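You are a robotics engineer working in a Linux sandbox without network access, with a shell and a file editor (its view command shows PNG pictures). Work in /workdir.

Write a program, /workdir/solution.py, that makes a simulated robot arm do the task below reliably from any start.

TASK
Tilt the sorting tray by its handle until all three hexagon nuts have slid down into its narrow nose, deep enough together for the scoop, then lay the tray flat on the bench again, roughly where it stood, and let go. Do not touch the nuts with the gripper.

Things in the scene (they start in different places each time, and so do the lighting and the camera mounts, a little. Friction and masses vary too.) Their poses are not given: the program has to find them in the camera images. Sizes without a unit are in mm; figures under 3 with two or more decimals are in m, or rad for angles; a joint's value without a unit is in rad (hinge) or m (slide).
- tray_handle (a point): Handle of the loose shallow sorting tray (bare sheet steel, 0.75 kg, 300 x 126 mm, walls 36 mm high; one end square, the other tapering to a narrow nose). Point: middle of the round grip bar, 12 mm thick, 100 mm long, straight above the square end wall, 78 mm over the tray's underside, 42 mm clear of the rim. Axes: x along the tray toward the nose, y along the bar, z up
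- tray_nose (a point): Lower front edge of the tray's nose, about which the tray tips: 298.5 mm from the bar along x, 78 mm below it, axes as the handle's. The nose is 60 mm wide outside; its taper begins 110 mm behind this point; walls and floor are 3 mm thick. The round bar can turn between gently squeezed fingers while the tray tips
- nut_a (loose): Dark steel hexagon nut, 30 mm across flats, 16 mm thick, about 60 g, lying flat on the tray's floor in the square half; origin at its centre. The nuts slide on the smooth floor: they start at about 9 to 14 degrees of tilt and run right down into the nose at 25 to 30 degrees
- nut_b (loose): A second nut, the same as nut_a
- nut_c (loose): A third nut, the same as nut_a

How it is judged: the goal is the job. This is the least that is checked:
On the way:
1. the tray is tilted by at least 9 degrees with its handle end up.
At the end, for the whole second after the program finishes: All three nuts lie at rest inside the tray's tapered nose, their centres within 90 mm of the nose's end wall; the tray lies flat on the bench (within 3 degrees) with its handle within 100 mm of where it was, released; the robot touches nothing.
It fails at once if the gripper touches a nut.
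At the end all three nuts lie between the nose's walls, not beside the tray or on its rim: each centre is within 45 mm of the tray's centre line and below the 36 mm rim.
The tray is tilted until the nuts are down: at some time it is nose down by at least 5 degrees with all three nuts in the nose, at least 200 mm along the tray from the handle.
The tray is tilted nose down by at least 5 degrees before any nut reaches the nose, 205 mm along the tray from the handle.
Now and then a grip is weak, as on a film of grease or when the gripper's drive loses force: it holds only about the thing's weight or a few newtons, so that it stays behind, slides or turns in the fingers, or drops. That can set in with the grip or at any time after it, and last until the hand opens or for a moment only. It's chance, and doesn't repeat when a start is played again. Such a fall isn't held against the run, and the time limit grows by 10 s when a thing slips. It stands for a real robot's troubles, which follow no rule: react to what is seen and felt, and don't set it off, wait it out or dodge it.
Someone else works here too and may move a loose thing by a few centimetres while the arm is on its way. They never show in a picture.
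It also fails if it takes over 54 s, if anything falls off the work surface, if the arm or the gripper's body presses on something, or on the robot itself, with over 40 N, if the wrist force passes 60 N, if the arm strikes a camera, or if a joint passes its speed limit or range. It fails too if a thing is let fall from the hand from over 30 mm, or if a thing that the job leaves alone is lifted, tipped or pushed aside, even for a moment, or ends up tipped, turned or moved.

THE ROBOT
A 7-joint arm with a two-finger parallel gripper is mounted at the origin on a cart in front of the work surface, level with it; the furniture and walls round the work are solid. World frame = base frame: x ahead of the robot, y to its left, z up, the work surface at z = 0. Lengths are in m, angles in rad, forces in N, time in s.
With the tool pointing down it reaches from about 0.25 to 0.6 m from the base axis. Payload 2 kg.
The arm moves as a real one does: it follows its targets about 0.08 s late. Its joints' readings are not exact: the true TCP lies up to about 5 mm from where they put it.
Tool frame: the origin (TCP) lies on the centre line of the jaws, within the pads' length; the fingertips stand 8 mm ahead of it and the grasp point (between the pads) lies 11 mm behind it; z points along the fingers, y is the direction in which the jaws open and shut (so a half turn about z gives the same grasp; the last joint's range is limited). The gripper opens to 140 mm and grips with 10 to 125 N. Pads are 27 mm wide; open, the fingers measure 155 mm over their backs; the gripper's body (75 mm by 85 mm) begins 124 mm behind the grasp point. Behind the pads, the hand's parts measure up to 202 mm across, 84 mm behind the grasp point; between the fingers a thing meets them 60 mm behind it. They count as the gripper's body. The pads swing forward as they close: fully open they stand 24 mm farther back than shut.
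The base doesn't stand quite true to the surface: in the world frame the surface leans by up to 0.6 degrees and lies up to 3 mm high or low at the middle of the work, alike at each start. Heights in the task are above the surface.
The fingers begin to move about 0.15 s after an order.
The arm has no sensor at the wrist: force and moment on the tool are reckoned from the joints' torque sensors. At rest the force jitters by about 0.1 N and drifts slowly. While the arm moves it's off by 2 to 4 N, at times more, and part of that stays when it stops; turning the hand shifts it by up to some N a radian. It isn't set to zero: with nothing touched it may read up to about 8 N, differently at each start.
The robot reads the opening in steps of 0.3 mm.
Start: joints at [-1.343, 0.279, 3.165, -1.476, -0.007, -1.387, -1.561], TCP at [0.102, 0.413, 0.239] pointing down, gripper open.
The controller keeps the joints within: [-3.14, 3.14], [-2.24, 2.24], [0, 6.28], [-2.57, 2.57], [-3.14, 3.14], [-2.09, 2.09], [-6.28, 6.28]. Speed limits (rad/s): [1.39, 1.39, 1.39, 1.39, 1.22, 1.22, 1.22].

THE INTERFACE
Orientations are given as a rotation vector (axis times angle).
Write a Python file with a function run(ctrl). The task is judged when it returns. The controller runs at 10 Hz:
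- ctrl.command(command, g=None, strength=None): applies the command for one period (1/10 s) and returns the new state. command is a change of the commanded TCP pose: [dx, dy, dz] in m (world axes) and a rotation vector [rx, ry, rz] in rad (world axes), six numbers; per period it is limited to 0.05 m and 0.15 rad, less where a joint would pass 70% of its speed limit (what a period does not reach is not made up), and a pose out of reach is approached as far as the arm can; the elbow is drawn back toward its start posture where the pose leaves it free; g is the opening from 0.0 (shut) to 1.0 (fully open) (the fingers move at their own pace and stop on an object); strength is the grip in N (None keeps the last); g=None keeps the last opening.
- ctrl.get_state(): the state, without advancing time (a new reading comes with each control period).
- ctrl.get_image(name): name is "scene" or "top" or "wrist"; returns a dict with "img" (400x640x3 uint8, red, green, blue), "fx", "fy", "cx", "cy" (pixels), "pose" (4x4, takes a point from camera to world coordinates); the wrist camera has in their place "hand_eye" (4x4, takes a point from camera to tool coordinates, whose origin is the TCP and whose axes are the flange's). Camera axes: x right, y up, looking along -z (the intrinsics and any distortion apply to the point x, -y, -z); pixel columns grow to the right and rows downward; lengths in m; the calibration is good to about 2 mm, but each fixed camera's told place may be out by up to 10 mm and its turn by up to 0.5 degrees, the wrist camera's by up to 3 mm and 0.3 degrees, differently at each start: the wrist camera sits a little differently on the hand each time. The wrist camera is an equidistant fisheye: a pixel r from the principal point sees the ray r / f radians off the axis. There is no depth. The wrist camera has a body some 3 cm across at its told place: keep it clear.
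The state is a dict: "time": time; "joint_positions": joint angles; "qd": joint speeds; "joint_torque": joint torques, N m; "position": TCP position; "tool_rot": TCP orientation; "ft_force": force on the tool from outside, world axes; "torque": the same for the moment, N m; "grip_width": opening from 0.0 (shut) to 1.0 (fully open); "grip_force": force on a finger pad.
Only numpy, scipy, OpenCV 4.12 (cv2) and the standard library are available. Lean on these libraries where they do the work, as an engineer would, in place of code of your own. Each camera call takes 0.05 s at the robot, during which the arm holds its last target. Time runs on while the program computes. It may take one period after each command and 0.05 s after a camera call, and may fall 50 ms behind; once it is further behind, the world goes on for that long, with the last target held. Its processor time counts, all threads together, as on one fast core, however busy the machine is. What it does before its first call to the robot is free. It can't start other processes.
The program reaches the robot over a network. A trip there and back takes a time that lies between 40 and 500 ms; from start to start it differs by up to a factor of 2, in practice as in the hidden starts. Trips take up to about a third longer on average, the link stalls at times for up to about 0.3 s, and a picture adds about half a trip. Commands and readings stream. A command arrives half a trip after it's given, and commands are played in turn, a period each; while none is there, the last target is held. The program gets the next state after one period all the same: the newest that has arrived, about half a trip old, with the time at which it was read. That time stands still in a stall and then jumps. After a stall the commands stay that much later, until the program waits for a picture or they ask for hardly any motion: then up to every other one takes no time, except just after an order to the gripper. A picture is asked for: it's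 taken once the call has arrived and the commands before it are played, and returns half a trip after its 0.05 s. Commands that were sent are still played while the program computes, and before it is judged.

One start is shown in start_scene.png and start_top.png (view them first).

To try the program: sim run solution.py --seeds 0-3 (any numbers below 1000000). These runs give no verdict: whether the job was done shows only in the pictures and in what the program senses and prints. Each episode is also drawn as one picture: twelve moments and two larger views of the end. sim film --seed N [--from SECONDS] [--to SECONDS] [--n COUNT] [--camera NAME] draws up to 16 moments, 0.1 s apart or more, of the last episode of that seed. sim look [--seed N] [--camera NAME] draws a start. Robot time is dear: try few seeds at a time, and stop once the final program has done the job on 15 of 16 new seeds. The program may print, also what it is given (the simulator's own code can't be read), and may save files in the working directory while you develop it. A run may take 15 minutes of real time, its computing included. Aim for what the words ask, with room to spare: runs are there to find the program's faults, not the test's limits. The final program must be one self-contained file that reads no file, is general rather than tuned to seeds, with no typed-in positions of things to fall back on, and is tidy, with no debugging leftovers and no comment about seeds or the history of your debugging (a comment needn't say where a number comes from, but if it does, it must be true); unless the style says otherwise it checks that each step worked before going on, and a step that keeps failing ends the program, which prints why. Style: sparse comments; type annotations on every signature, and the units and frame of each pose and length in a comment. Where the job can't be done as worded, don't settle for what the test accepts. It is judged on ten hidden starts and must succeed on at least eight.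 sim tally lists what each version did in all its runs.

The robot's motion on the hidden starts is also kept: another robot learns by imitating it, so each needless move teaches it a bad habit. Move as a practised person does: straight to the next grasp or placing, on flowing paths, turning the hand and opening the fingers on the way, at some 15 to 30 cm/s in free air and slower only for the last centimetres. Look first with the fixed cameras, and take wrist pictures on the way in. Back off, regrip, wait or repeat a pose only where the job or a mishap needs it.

View /workdir/start_scene.png

View /workdir/start_top.png

```bash
cd /workdir; ls -la; sim --help; nproc; python3 -c "import sys,cv2,scipy,numpy;print(sys.version,cv2.__version__,scipy.__version__,numpy.__version__)"
```

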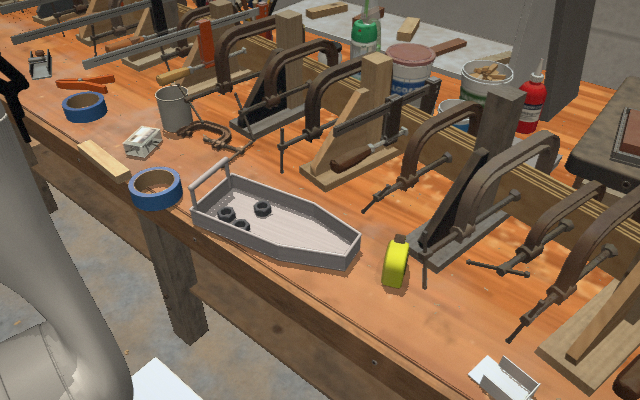

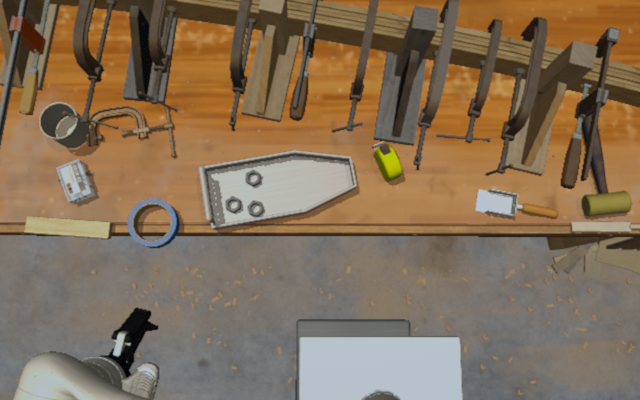

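```text
total 784
drwxr-xr-x  3 agent agent   4096 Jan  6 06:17 .
drwxr-xr-x 23 root  root    4096 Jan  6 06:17 ..
drwxr-xr-x  2 agent agent   4096 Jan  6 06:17 pics
-rw-r--r--  1 agent agent 450636 Jan  1  1970 start_scene.png
-rw-r--r--  1 agent agent 331961 Jan  1  1970 start_top.png
usage: sim [-h] {run,look,film,tally} ...

positional arguments:
  {run,look,film,tally}

options:
  -h, --help            show this help message and exit
4
3.13.15 (main, Aug  5 2026, 12:25:43) [GCC 15.3.0] 4.12.0 1.16.1 2.3.5
```

```bash
cd /workdir; for c in run look film tally; do sim $c --help; done; ls pics; for s in 1 2 3 4 5 6; do sim look --seed $s; done; ls pics
```

```text
usage: sim run [-h] [--seeds SEEDS] [--film] program

positional arguments:
  program

options:
  -h, --help     show this help message and exit
  --seeds SEEDS
  --film
usage: sim look [-h] [--seed SEED] [--camera CAMERA]

options:
  -h, --help       show this help message and exit
  --seed SEED
  --camera CAMERA
usage: sim film [-h] [--seed SEED] [--from START] [--to STOP] [--n N]
                [--camera CAMERA]

options:
  -h, --help       show this help message and exit
  --seed SEED
  --from START
  --to STOP
  --n N
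  --camera CAMERA
usage: sim tally [-h] [program]

positional arguments:
  program

options:
  -h, --help  show this help message and exit
picture: /workdir/pics/look_1.png
picture: /workdir/pics/look_2.png
picture: /workdir/pics/look_3.png
picture: /workdir/pics/look_4.png
picture: /workdir/pics/look_5.png
picture: /workdir/pics/look_6.png
look_1.png
look_2.png
look_3.png
look_4.png
look_5.png
look_6.png
```

```bash
cd /workdir; python3 -c "
import cv2,numpy as np
a=[cv2.imread(f'pics/look_{i}.png') for i in range(1,7)];print(a[0].shape)
cv2.imwrite('m.png',np.vstack([np.hstack(a[i:i+2]) for i in (0,2,4)]))"
cat > cap.py <<'E'
import pickle,os,numpy as np
def run(ctrl):
    s=ctrl.get_state();print(s)
    d={n:ctrl.get_image(n) for n in('top','scene','wrist')}
    d['state']=s
    for n in ('top','scene','wrist'): print(n,{k:v for k,v in d[n].items() if k!='img'})
    print(ctrl.get_state()['time'])
    os.makedirs('data',exist_ok=True)
    import hashlib
    pickle.dump(d,open('data/s_%s.pkl'%hashlib.md5(d['top']['img'].tobytes()).hexdigest()[:6],'wb'))
E
time sim run cap.py --seeds 0; ls data pics
```

View /workdir/m.png

```text
(400, 640, 3)
seed 0: ran (1.94 s)
  peaks (forces smoothed over 0.04 s; joint_speed as a share of its limit): {'wrist_N': 0.02, 'joint_speed': 0.0}
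  printed:
    {'time': 0.0, 'joint_positions': array([-1.34312958,  0.2785857 ,  3.16515693, -1.47638753, -0.00659989,
           -1.38677568, -1.56104406]), 'qd': array([-0.00141638, -0.00083878, -0.00170147, -0.00047036,  0.00095673,
            0.00276873,  0.00017553]), 'joint_torque': array([ -0.78101635, -16.20391772,  -0.82724893,   9.31739127,
            -0.54250015,  -0.5716416 ,   0.13703467]), 'position': array([0.10177765, 0.41260883, 0.23919694]), 'tool_rot': array([ 2.47309161e+00,  1.93730850e+00, -1.06793225e-04]), 'ft_force': array([ 1.78745669,  1.73992004, -2.80620415]), 'torque': array([ 0.22375959, -0.42132759, -0.11953846]), 'grip_force': 0.0, 'grip_width': 1.0005357142857143}
    top {'fx': 663.318907261622, 'fy': 663.318907261622, 'cx': 308.9214665158005, 'cy': 175.82535430827556, 'pose': array([[-2.89039024e-04,  9.79385477e-01, -2.02000011e-01,
             2.12614933e-01],
           [-9.99993877e-01,  4.21413299e-04,  3.47407566e-03,
             1.73179926e-01],
           [ 3.48758473e-03,  2.01999778e-01,  9.79379358e-01,
             1.36330228e+00],
           [ 0.00000000e+00,  0.00000000e+00,  0.00000000e+00,
             1.00000000e+00]])}
    scene {'fx': 491.6407221971444, 'fy': 491.6407221971444, 'cx': 318.6248966076963, 'cy': 198.51997806780426, 'pose': array([[ 0.66995746,  0.50057183, -0.54825619, -0.00792153],
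           [-0.74200949,  0.42755566, -0.51635072, -0.29301452],
           [-0.02406059,  0.75274431,  0.65787315,  0.62343461],
           [ 0.        ,  0.        ,  0.        ,  1.        ]])}
    wrist {'fx': 331.6180889814991, 'fy': 331.6180889814991, 'cx': 322.5117197633343, 'cy': 196.03799726483052, 'hand_eye': array([[ 4.04928546e-04, -9.82771625e-01, -1.84823615e-01,
            -6.20281674e-02],
           [-9.99999917e-01, -4.05200121e-04, -3.63012657e-05,
            -3.53719213e-03],
           [-3.92146971e-05,  1.84823614e-01, -9.82771708e-01,
            -2.27551437e-01],
           [ 0.00000000e+00,  0.00000000e+00,  0.00000000e+00,
             1.00000000e+00]])}
    0.5833
1 run
data:
s_58afc5.pkl

pics:
look_1.png
look_2.png
look_3.png
look_4.png
look_5.png
look_6.png

real	0m23.789s
user	0m0.060s
sys	0m0.042s
```

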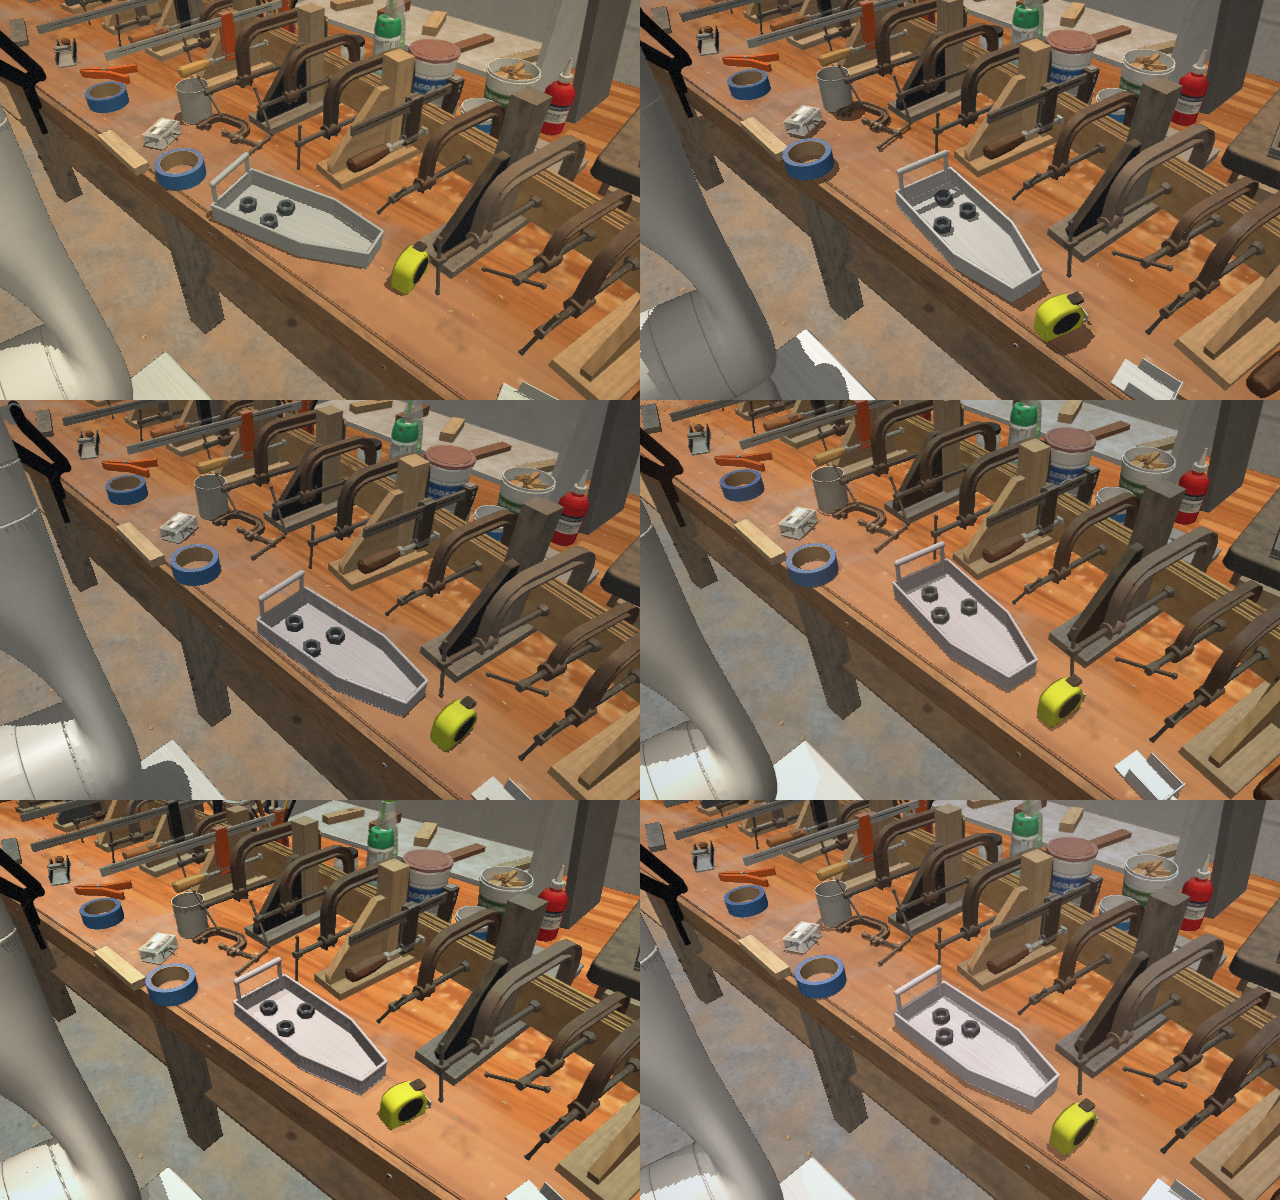

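```bash
cd /workdir; sed -i '/print(n/d;s/;print(s)//' cap.py; sim run cap.py --seeds 1-5 | grep -v peaks; python3 -c "
import cv2,numpy as np,pickle,glob
D=[pickle.load(open(f,'rb')) for f in sorted(glob.glob('data/s_*'))]
a=[cv2.resize(d['top']['img'][110:270,150:430,::-1],None,fx=2.5,fy=2.5,interpolation=cv2.INTER_CUBIC) for d in D]
cv2.imwrite('m.png',np.vstack([np.hstack(a[i:i+2]) for i in (0,2,4)]))
cv2.imwrite('w.png',D[0]['wrist']['img'][...,::-1])"
```

View /workdir/m.png

View /workdir/w.png

```text
seed 1: ran (1.82 s)
  printed:
    0.4833
seed 2: ran (1.78 s)
  printed:
    0.45
seed 3: ran (1.95 s)
  printed:
    0.5917
seed 4: ran (1.73 s)
  printed:
    0.4083
seed 5: ran (1.94 s)
  printed:
    0.5917
5 run
```

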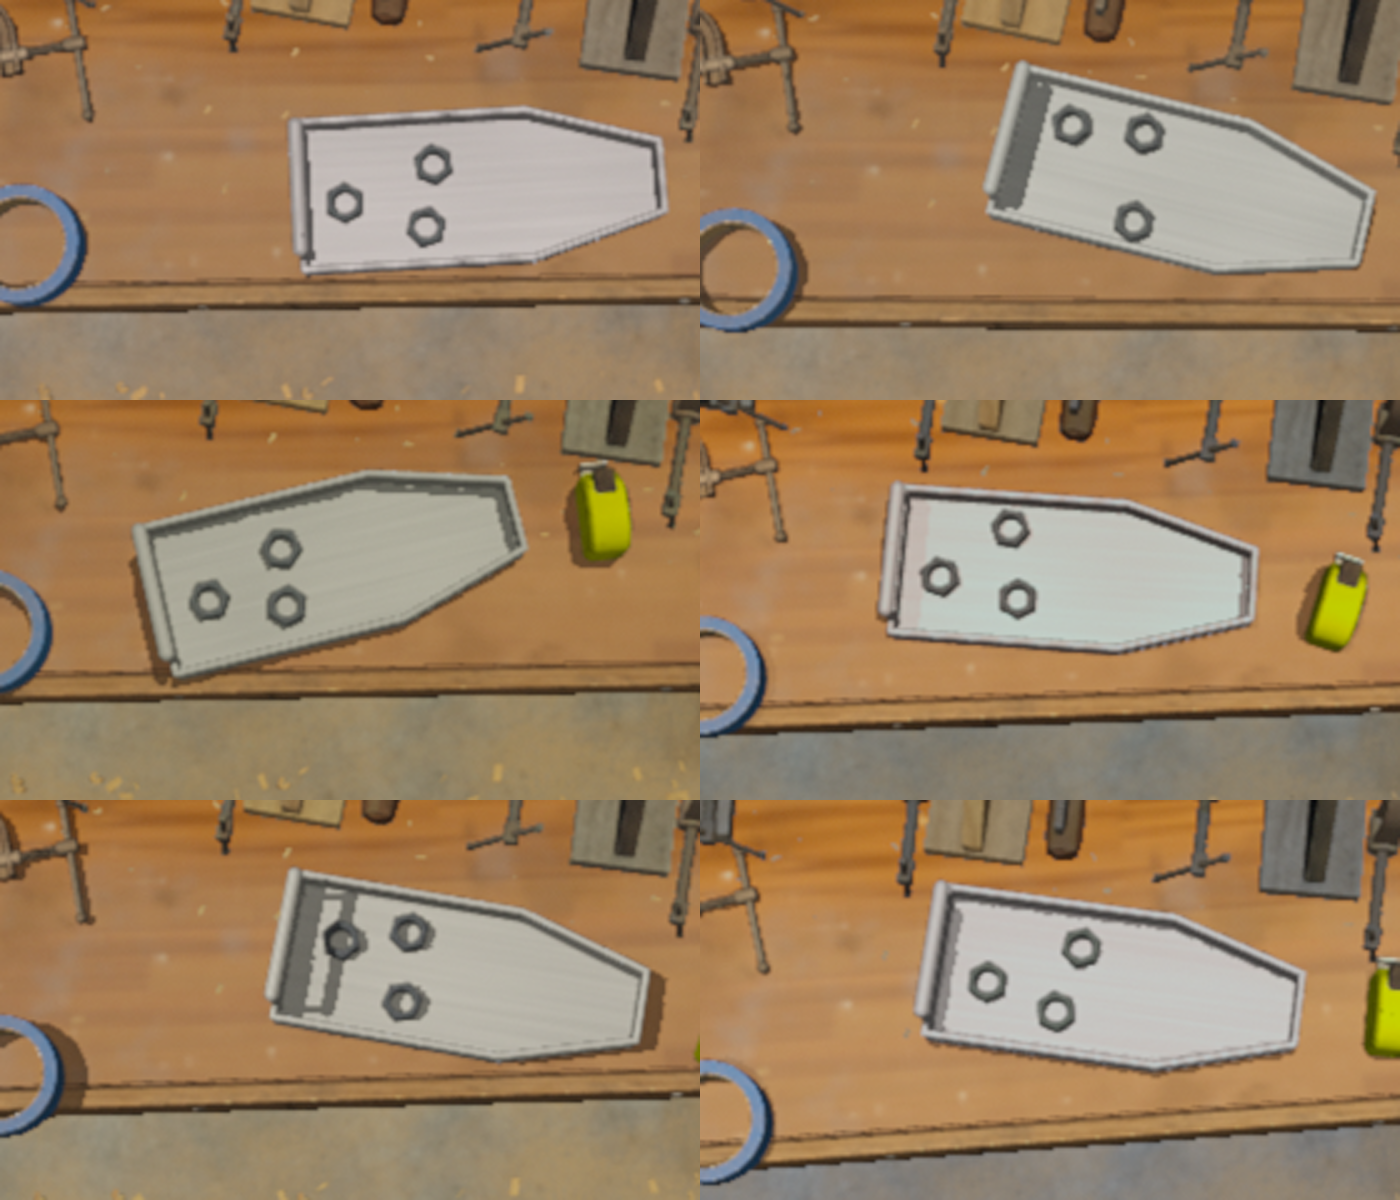

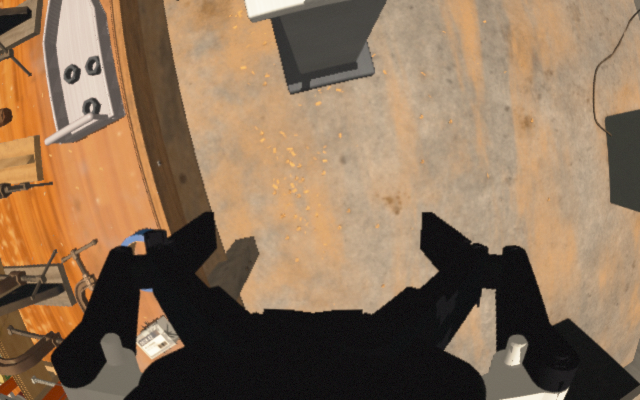

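```bash
cd /workdir; cat > vis.py <<'E'
"""Tilt the sorting tray until its nuts lie in the nose, then lay it down again.

Lengths are in m, angles in rad, times in s. A pose is a 4x4 matrix that takes a
point from the named frame to the world (robot base) frame. The tray frame has its
origin in the middle of the grip bar, x toward the nose, y along the bar and z up.
"""
from dataclasses import dataclass
from typing import Any, Callable

import cv2
import numpy as np
from scipy.ndimage import gaussian_filter1d, map_coordinates
from scipy.optimize import least_squares
from scipy.spatial.transform import Rotation

Array = np.ndarray

# Tray geometry: m, tray frame.
BAR_HEIGHT = 0.078
BAR_RADIUS = 0.006
BAR_HALF_LENGTH = 0.05
RIM_Z = -0.042
NOSE = np.array([0.2985, 0.0, -BAR_HEIGHT])
OUTLINE = np.array([[-0.0015, -0.063], [0.1885, -0.063], [0.2985, -0.03],
                    [0.2985, 0.03], [0.1885, 0.063], [-0.0015, 0.063]])


def make_pose(position: Array, rotation: Rotation) -> Array:
    pose = np.eye(4)
    pose[:3, :3] = rotation.as_matrix()
    pose[:3, 3] = position
    return pose


def transform(pose: Array, points: Array) -> Array:
    return points @ pose[:3, :3].T + pose[:3, 3]


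def flat_tray(x: float, y: float, yaw: float) -> Array:
    """Pose of a tray lying on the bench with its handle over world (x, y)."""
    return make_pose(np.array([x, y, BAR_HEIGHT]), Rotation.from_euler("z", yaw))


class View:
    """One picture, with the camera's pose in the world when it was taken."""

    def __init__(self, shot: dict[str, Any], pose: Array, fisheye: bool) -> None:
        self.pose, self.fisheye = pose, fisheye
        self.focal = np.array([shot["fx"], shot["fy"]])
        self.centre = np.array([shot["cx"], shot["cy"]])
        red, green, blue = cv2.split(shot["img"].astype(np.float32))
        self.brightness = (red + green + blue) / 3
        # Near 0 on steel and well above it on wood, in light and in shadow.
        self.warmth = (red - blue) / (3 * self.brightness + 10)

    def project(self, points: Array) -> Array:
        """Pixels (column, row) of world points."""
        local = (points - self.pose[:3, 3]) @ self.pose[:3, :3] * [1, -1, -1]
        if self.fisheye:
            radius = np.hypot(local[..., 0], local[..., 1]) + 1e-9
            scale = np.arctan2(radius, local[..., 2]) / radius
        else:
            scale = 1 / local[..., 2]
        return local[..., :2] * scale[..., None] * self.focal + self.centre

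    def sample(self, channel: Array, pixels: Array) -> Array:
        """Values of a channel at the pixels; NaN outside the picture."""
        return map_coordinates(channel, [pixels[..., 1], pixels[..., 0]], order=1, cval=np.nan)


def search_tray(view: View, centre: Array, reach: float, yaws: Array) -> Array:
    """Rough pose of the flat tray: a grey outline with wood round it, near world xy `centre`."""
    cell, half = 0.005, 36
    middle = np.array([0.15, 0.0])
    steps = np.arange(-half - round(reach / cell), half + round(reach / cell) + 1) * cell
    x, y = np.meshgrid(centre[0] + steps, centre[1] + steps)
    pixels = view.project(np.dstack([x, y, np.full_like(x, BAR_HEIGHT + RIM_Z)]))
    grey = np.clip(1 - 2 * (view.sample(view.warmth, pixels) - 0.06) / 0.1, -1, 1)
    grey = np.where(view.sample(view.brightness, pixels) > GRIPPER_BLACK, grey, 0).astype(np.float32)
    best = (-np.inf, np.eye(4))
    for yaw in yaws:
        turn = Rotation.from_euler("z", yaw).as_matrix()[:2, :2]
        inside = np.zeros((2 * half + 1,) * 2, np.float32)
        corners = (OUTLINE - middle) @ turn.T / cell + half
        cv2.fillConvexPoly(inside, np.round(corners * 16).astype(np.int32), 1.0, shift=4)
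        border = cv2.dilate(inside, np.ones((7, 7), np.uint8)) - inside
        scores = cv2.matchTemplate(grey, inside / inside.sum() - border / border.sum(), cv2.TM_CCORR)
        _, score, _, (column, row) = cv2.minMaxLoc(scores)
        if score > best[0]:
            handle = centre + steps[[column + half, row + half]] - turn @ middle
            best = (score, flat_tray(*handle, yaw))
    return best[1]


GRIPPER_BLACK = 25


def silhouette(eye: Array) -> tuple[Array, Array, Array]:
    """Points of the tray's outline seen from `eye`, their tangents and outward normals (tray frame)."""
    points, tangents, normals = [], [], []

    def add(start: Array, end: Array, normal: Array, spacing: float) -> None:
        length = np.linalg.norm(end - start)
        for share in np.linspace(0.08, 0.92, round(length / spacing)):
            points.append(start + share * (end - start))
            tangents.append((end - start) / length)
            normals.append(normal)

    for start, end in zip(OUTLINE, np.roll(OUTLINE, -1, axis=0)):
        normal = np.array([end[1] - start[1], start[0] - end[0], 0]) / np.linalg.norm(end - start)
        z = -BAR_HEIGHT if normal[:2] @ (eye[:2] - start) > 0 else RIM_Z
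        add(np.append(start, z), np.append(end, z), normal, 0.005)
    along = np.array([0, BAR_HALF_LENGTH, 0])
    across = np.array([eye[2], 0, -eye[0]]) / np.hypot(eye[0], eye[2])
    for normal in (across, -across):
        add(BAR_RADIUS * normal - along, BAR_RADIUS * normal + along, normal, 0.004)
    return np.array(points), np.array(tangents), np.array(normals)


def fit_tray(view: View, guess: Array, spread: Array) -> tuple[Array, float]:
    """Fit the tray's outline to the steel-to-wood edges.

    `spread` is the doubt about the guess: a shift (m) and a turn (rad) in the tray frame.
    Returns the tray's pose and the share of its outline that lies on such an edge.
    """
    def moved(change: Array) -> Array:
        return guess @ make_pose(change[:3], Rotation.from_rotvec(change[3:]))

    points, tangents, normals = silhouette(transform(np.linalg.inv(guess), view.pose[:3, 3]))
    change = np.zeros(6)
    for reach in (0.016, 0.008, 0.005):
        pose = moved(change)
        pixels = view.project(transform(pose, points))
        along = view.project(transform(pose, points + 0.001 * tangents)) - pixels
        outward = view.project(transform(pose, points + 0.001 * normals)) - pixels
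        across = along[:, ::-1] * [1, -1] / np.linalg.norm(along, axis=1, keepdims=True)
        across *= np.sign(np.sum(across * outward, axis=1, keepdims=True))
        span = max(3.0, reach * view.focal[0] / np.linalg.norm(pose[:3, 3] - view.pose[:3, 3]))
        offsets = np.arange(-span, span + 0.1, 0.25)
        probes = pixels[:, None] + offsets[:, None] * across[:, None]
        warmth = np.where(view.sample(view.brightness, probes) > GRIPPER_BLACK,
                          view.sample(view.warmth, probes), np.nan)
        rise = np.nan_to_num(gaussian_filter1d(np.clip(warmth, 0.0, 0.2), 3, axis=1, order=1, mode="nearest"))
        found = rise.max(axis=1) > 0.005
        edges = probes[np.arange(len(points)), rise.argmax(axis=1)]

        def misses(change: Array) -> Array:
            gaps = view.project(transform(moved(change), points[found])) - edges[found]
            return np.sum(gaps * across[found], axis=1)

        change = spread * least_squares(lambda u: np.append(misses(u * spread), u), change / spread,
                                        loss="soft_l1", f_scale=0.7, max_nfev=12, ftol=1e-4).x
    return moved(change), float(np.sum(np.abs(misses(change)) < 1.5) / len(points))
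E
cat > dbg.py <<'E'
import cv2,numpy as np
def draw(V,img,view,pose,sc=2,nuts=None):
    im=cv2.resize(img[...,::-1],None,fx=sc,fy=sc,interpolation=cv2.INTER_CUBIC)
    p,_,_=V.silhouette(V.transform(np.linalg.inv(pose),view.pose[:3,3]))
    for q in view.project(V.transform(pose,p)): cv2.circle(im,tuple(np.round((q+.5)*sc-.5).astype(int)),1,(255,0,0),-1)
    if nuts is not None and len(nuts):
        for q in view.project(V.transform(pose,nuts)): cv2.circle(im,tuple(np.round((q+.5)*sc-.5).astype(int)),3,(0,0,255),-1)
    return im
E
cat > t1.py <<'E'
import vis as V,dbg,pickle,glob,time,cv2,numpy as np
from scipy.spatial.transform import Rotation as R
a=[]
for f in sorted(glob.glob('data/s_*')):
    d=pickle.load(open(f,'rb'));t=time.process_time()
    v=V.View(d['top'],d['top']['pose'],False)
    g=V.search_tray(v,np.array([.42,0.1]),.35,np.radians(np.arange(0,360,6)));t1=time.process_time()
    sp=np.array([.03,.03,1e-4,1e-4,1e-4,.2])
    p,q=V.fit_tray(v,g,sp);t2=time.process_time()
    s=V.View(d['scene'],d['scene']['pose'],False);p2,q2=V.fit_tray(s,p,sp)
    for P in (g,p,p2):print(P[:3,3].round(4),np.degrees(np.arctan2(P[1,0],P[0,0])).round(1),end=' | ')
    print(round(q,2),round(q2,2),round(t1-t,3),round(t2-t1,3))
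    a.append(dbg.draw(V,d['top']['img'],v,p,2)[220:540,300:900])
cv2.imwrite('m.png',np.vstack([np.hstack(a[i:i+2]) for i in (0,2,4)]))
E
python3 t1.py
```

View /workdir/m.png

```text
[0.445 0.24  0.078] -90.0 | [0.4435 0.2345 0.078 ] -87.6 | [0.4388 0.2414 0.078 ] -87.2 | 0.71 0.97 0.112 0.07
[0.5012 0.2417 0.078 ] -102.0 | [0.5099 0.2405 0.078 ] -104.2 | [0.5028 0.2394 0.0817] -104.2 | 0.77 0.98 0.144 0.053
[0.4238 0.3517 0.078 ] -78.0 | [0.4235 0.3496 0.078 ] -77.2 | [0.4327 0.3362 0.078 ] -77.1 | 0.77 0.97 0.092 0.038
[0.4857 0.3242 0.078 ] -96.0 | [0.4894 0.3187 0.078 ] -96.5 | [0.4887 0.3202 0.078 ] -95.6 | 0.77 0.98 0.172 0.087
[0.4912 0.2517 0.078 ] -102.0 | [0.4945 0.2485 0.078 ] -101.9 | [0.4793 0.2529 0.078 ] -101.9 | 0.77 0.99 0.138 0.046
[0.5012 0.2867 0.078 ] -102.0 | [0.501  0.2778 0.078 ] -102.4 | [0.5035 0.2801 0.0781] -101.6 | 0.77 0.99 0.125 0.044
```

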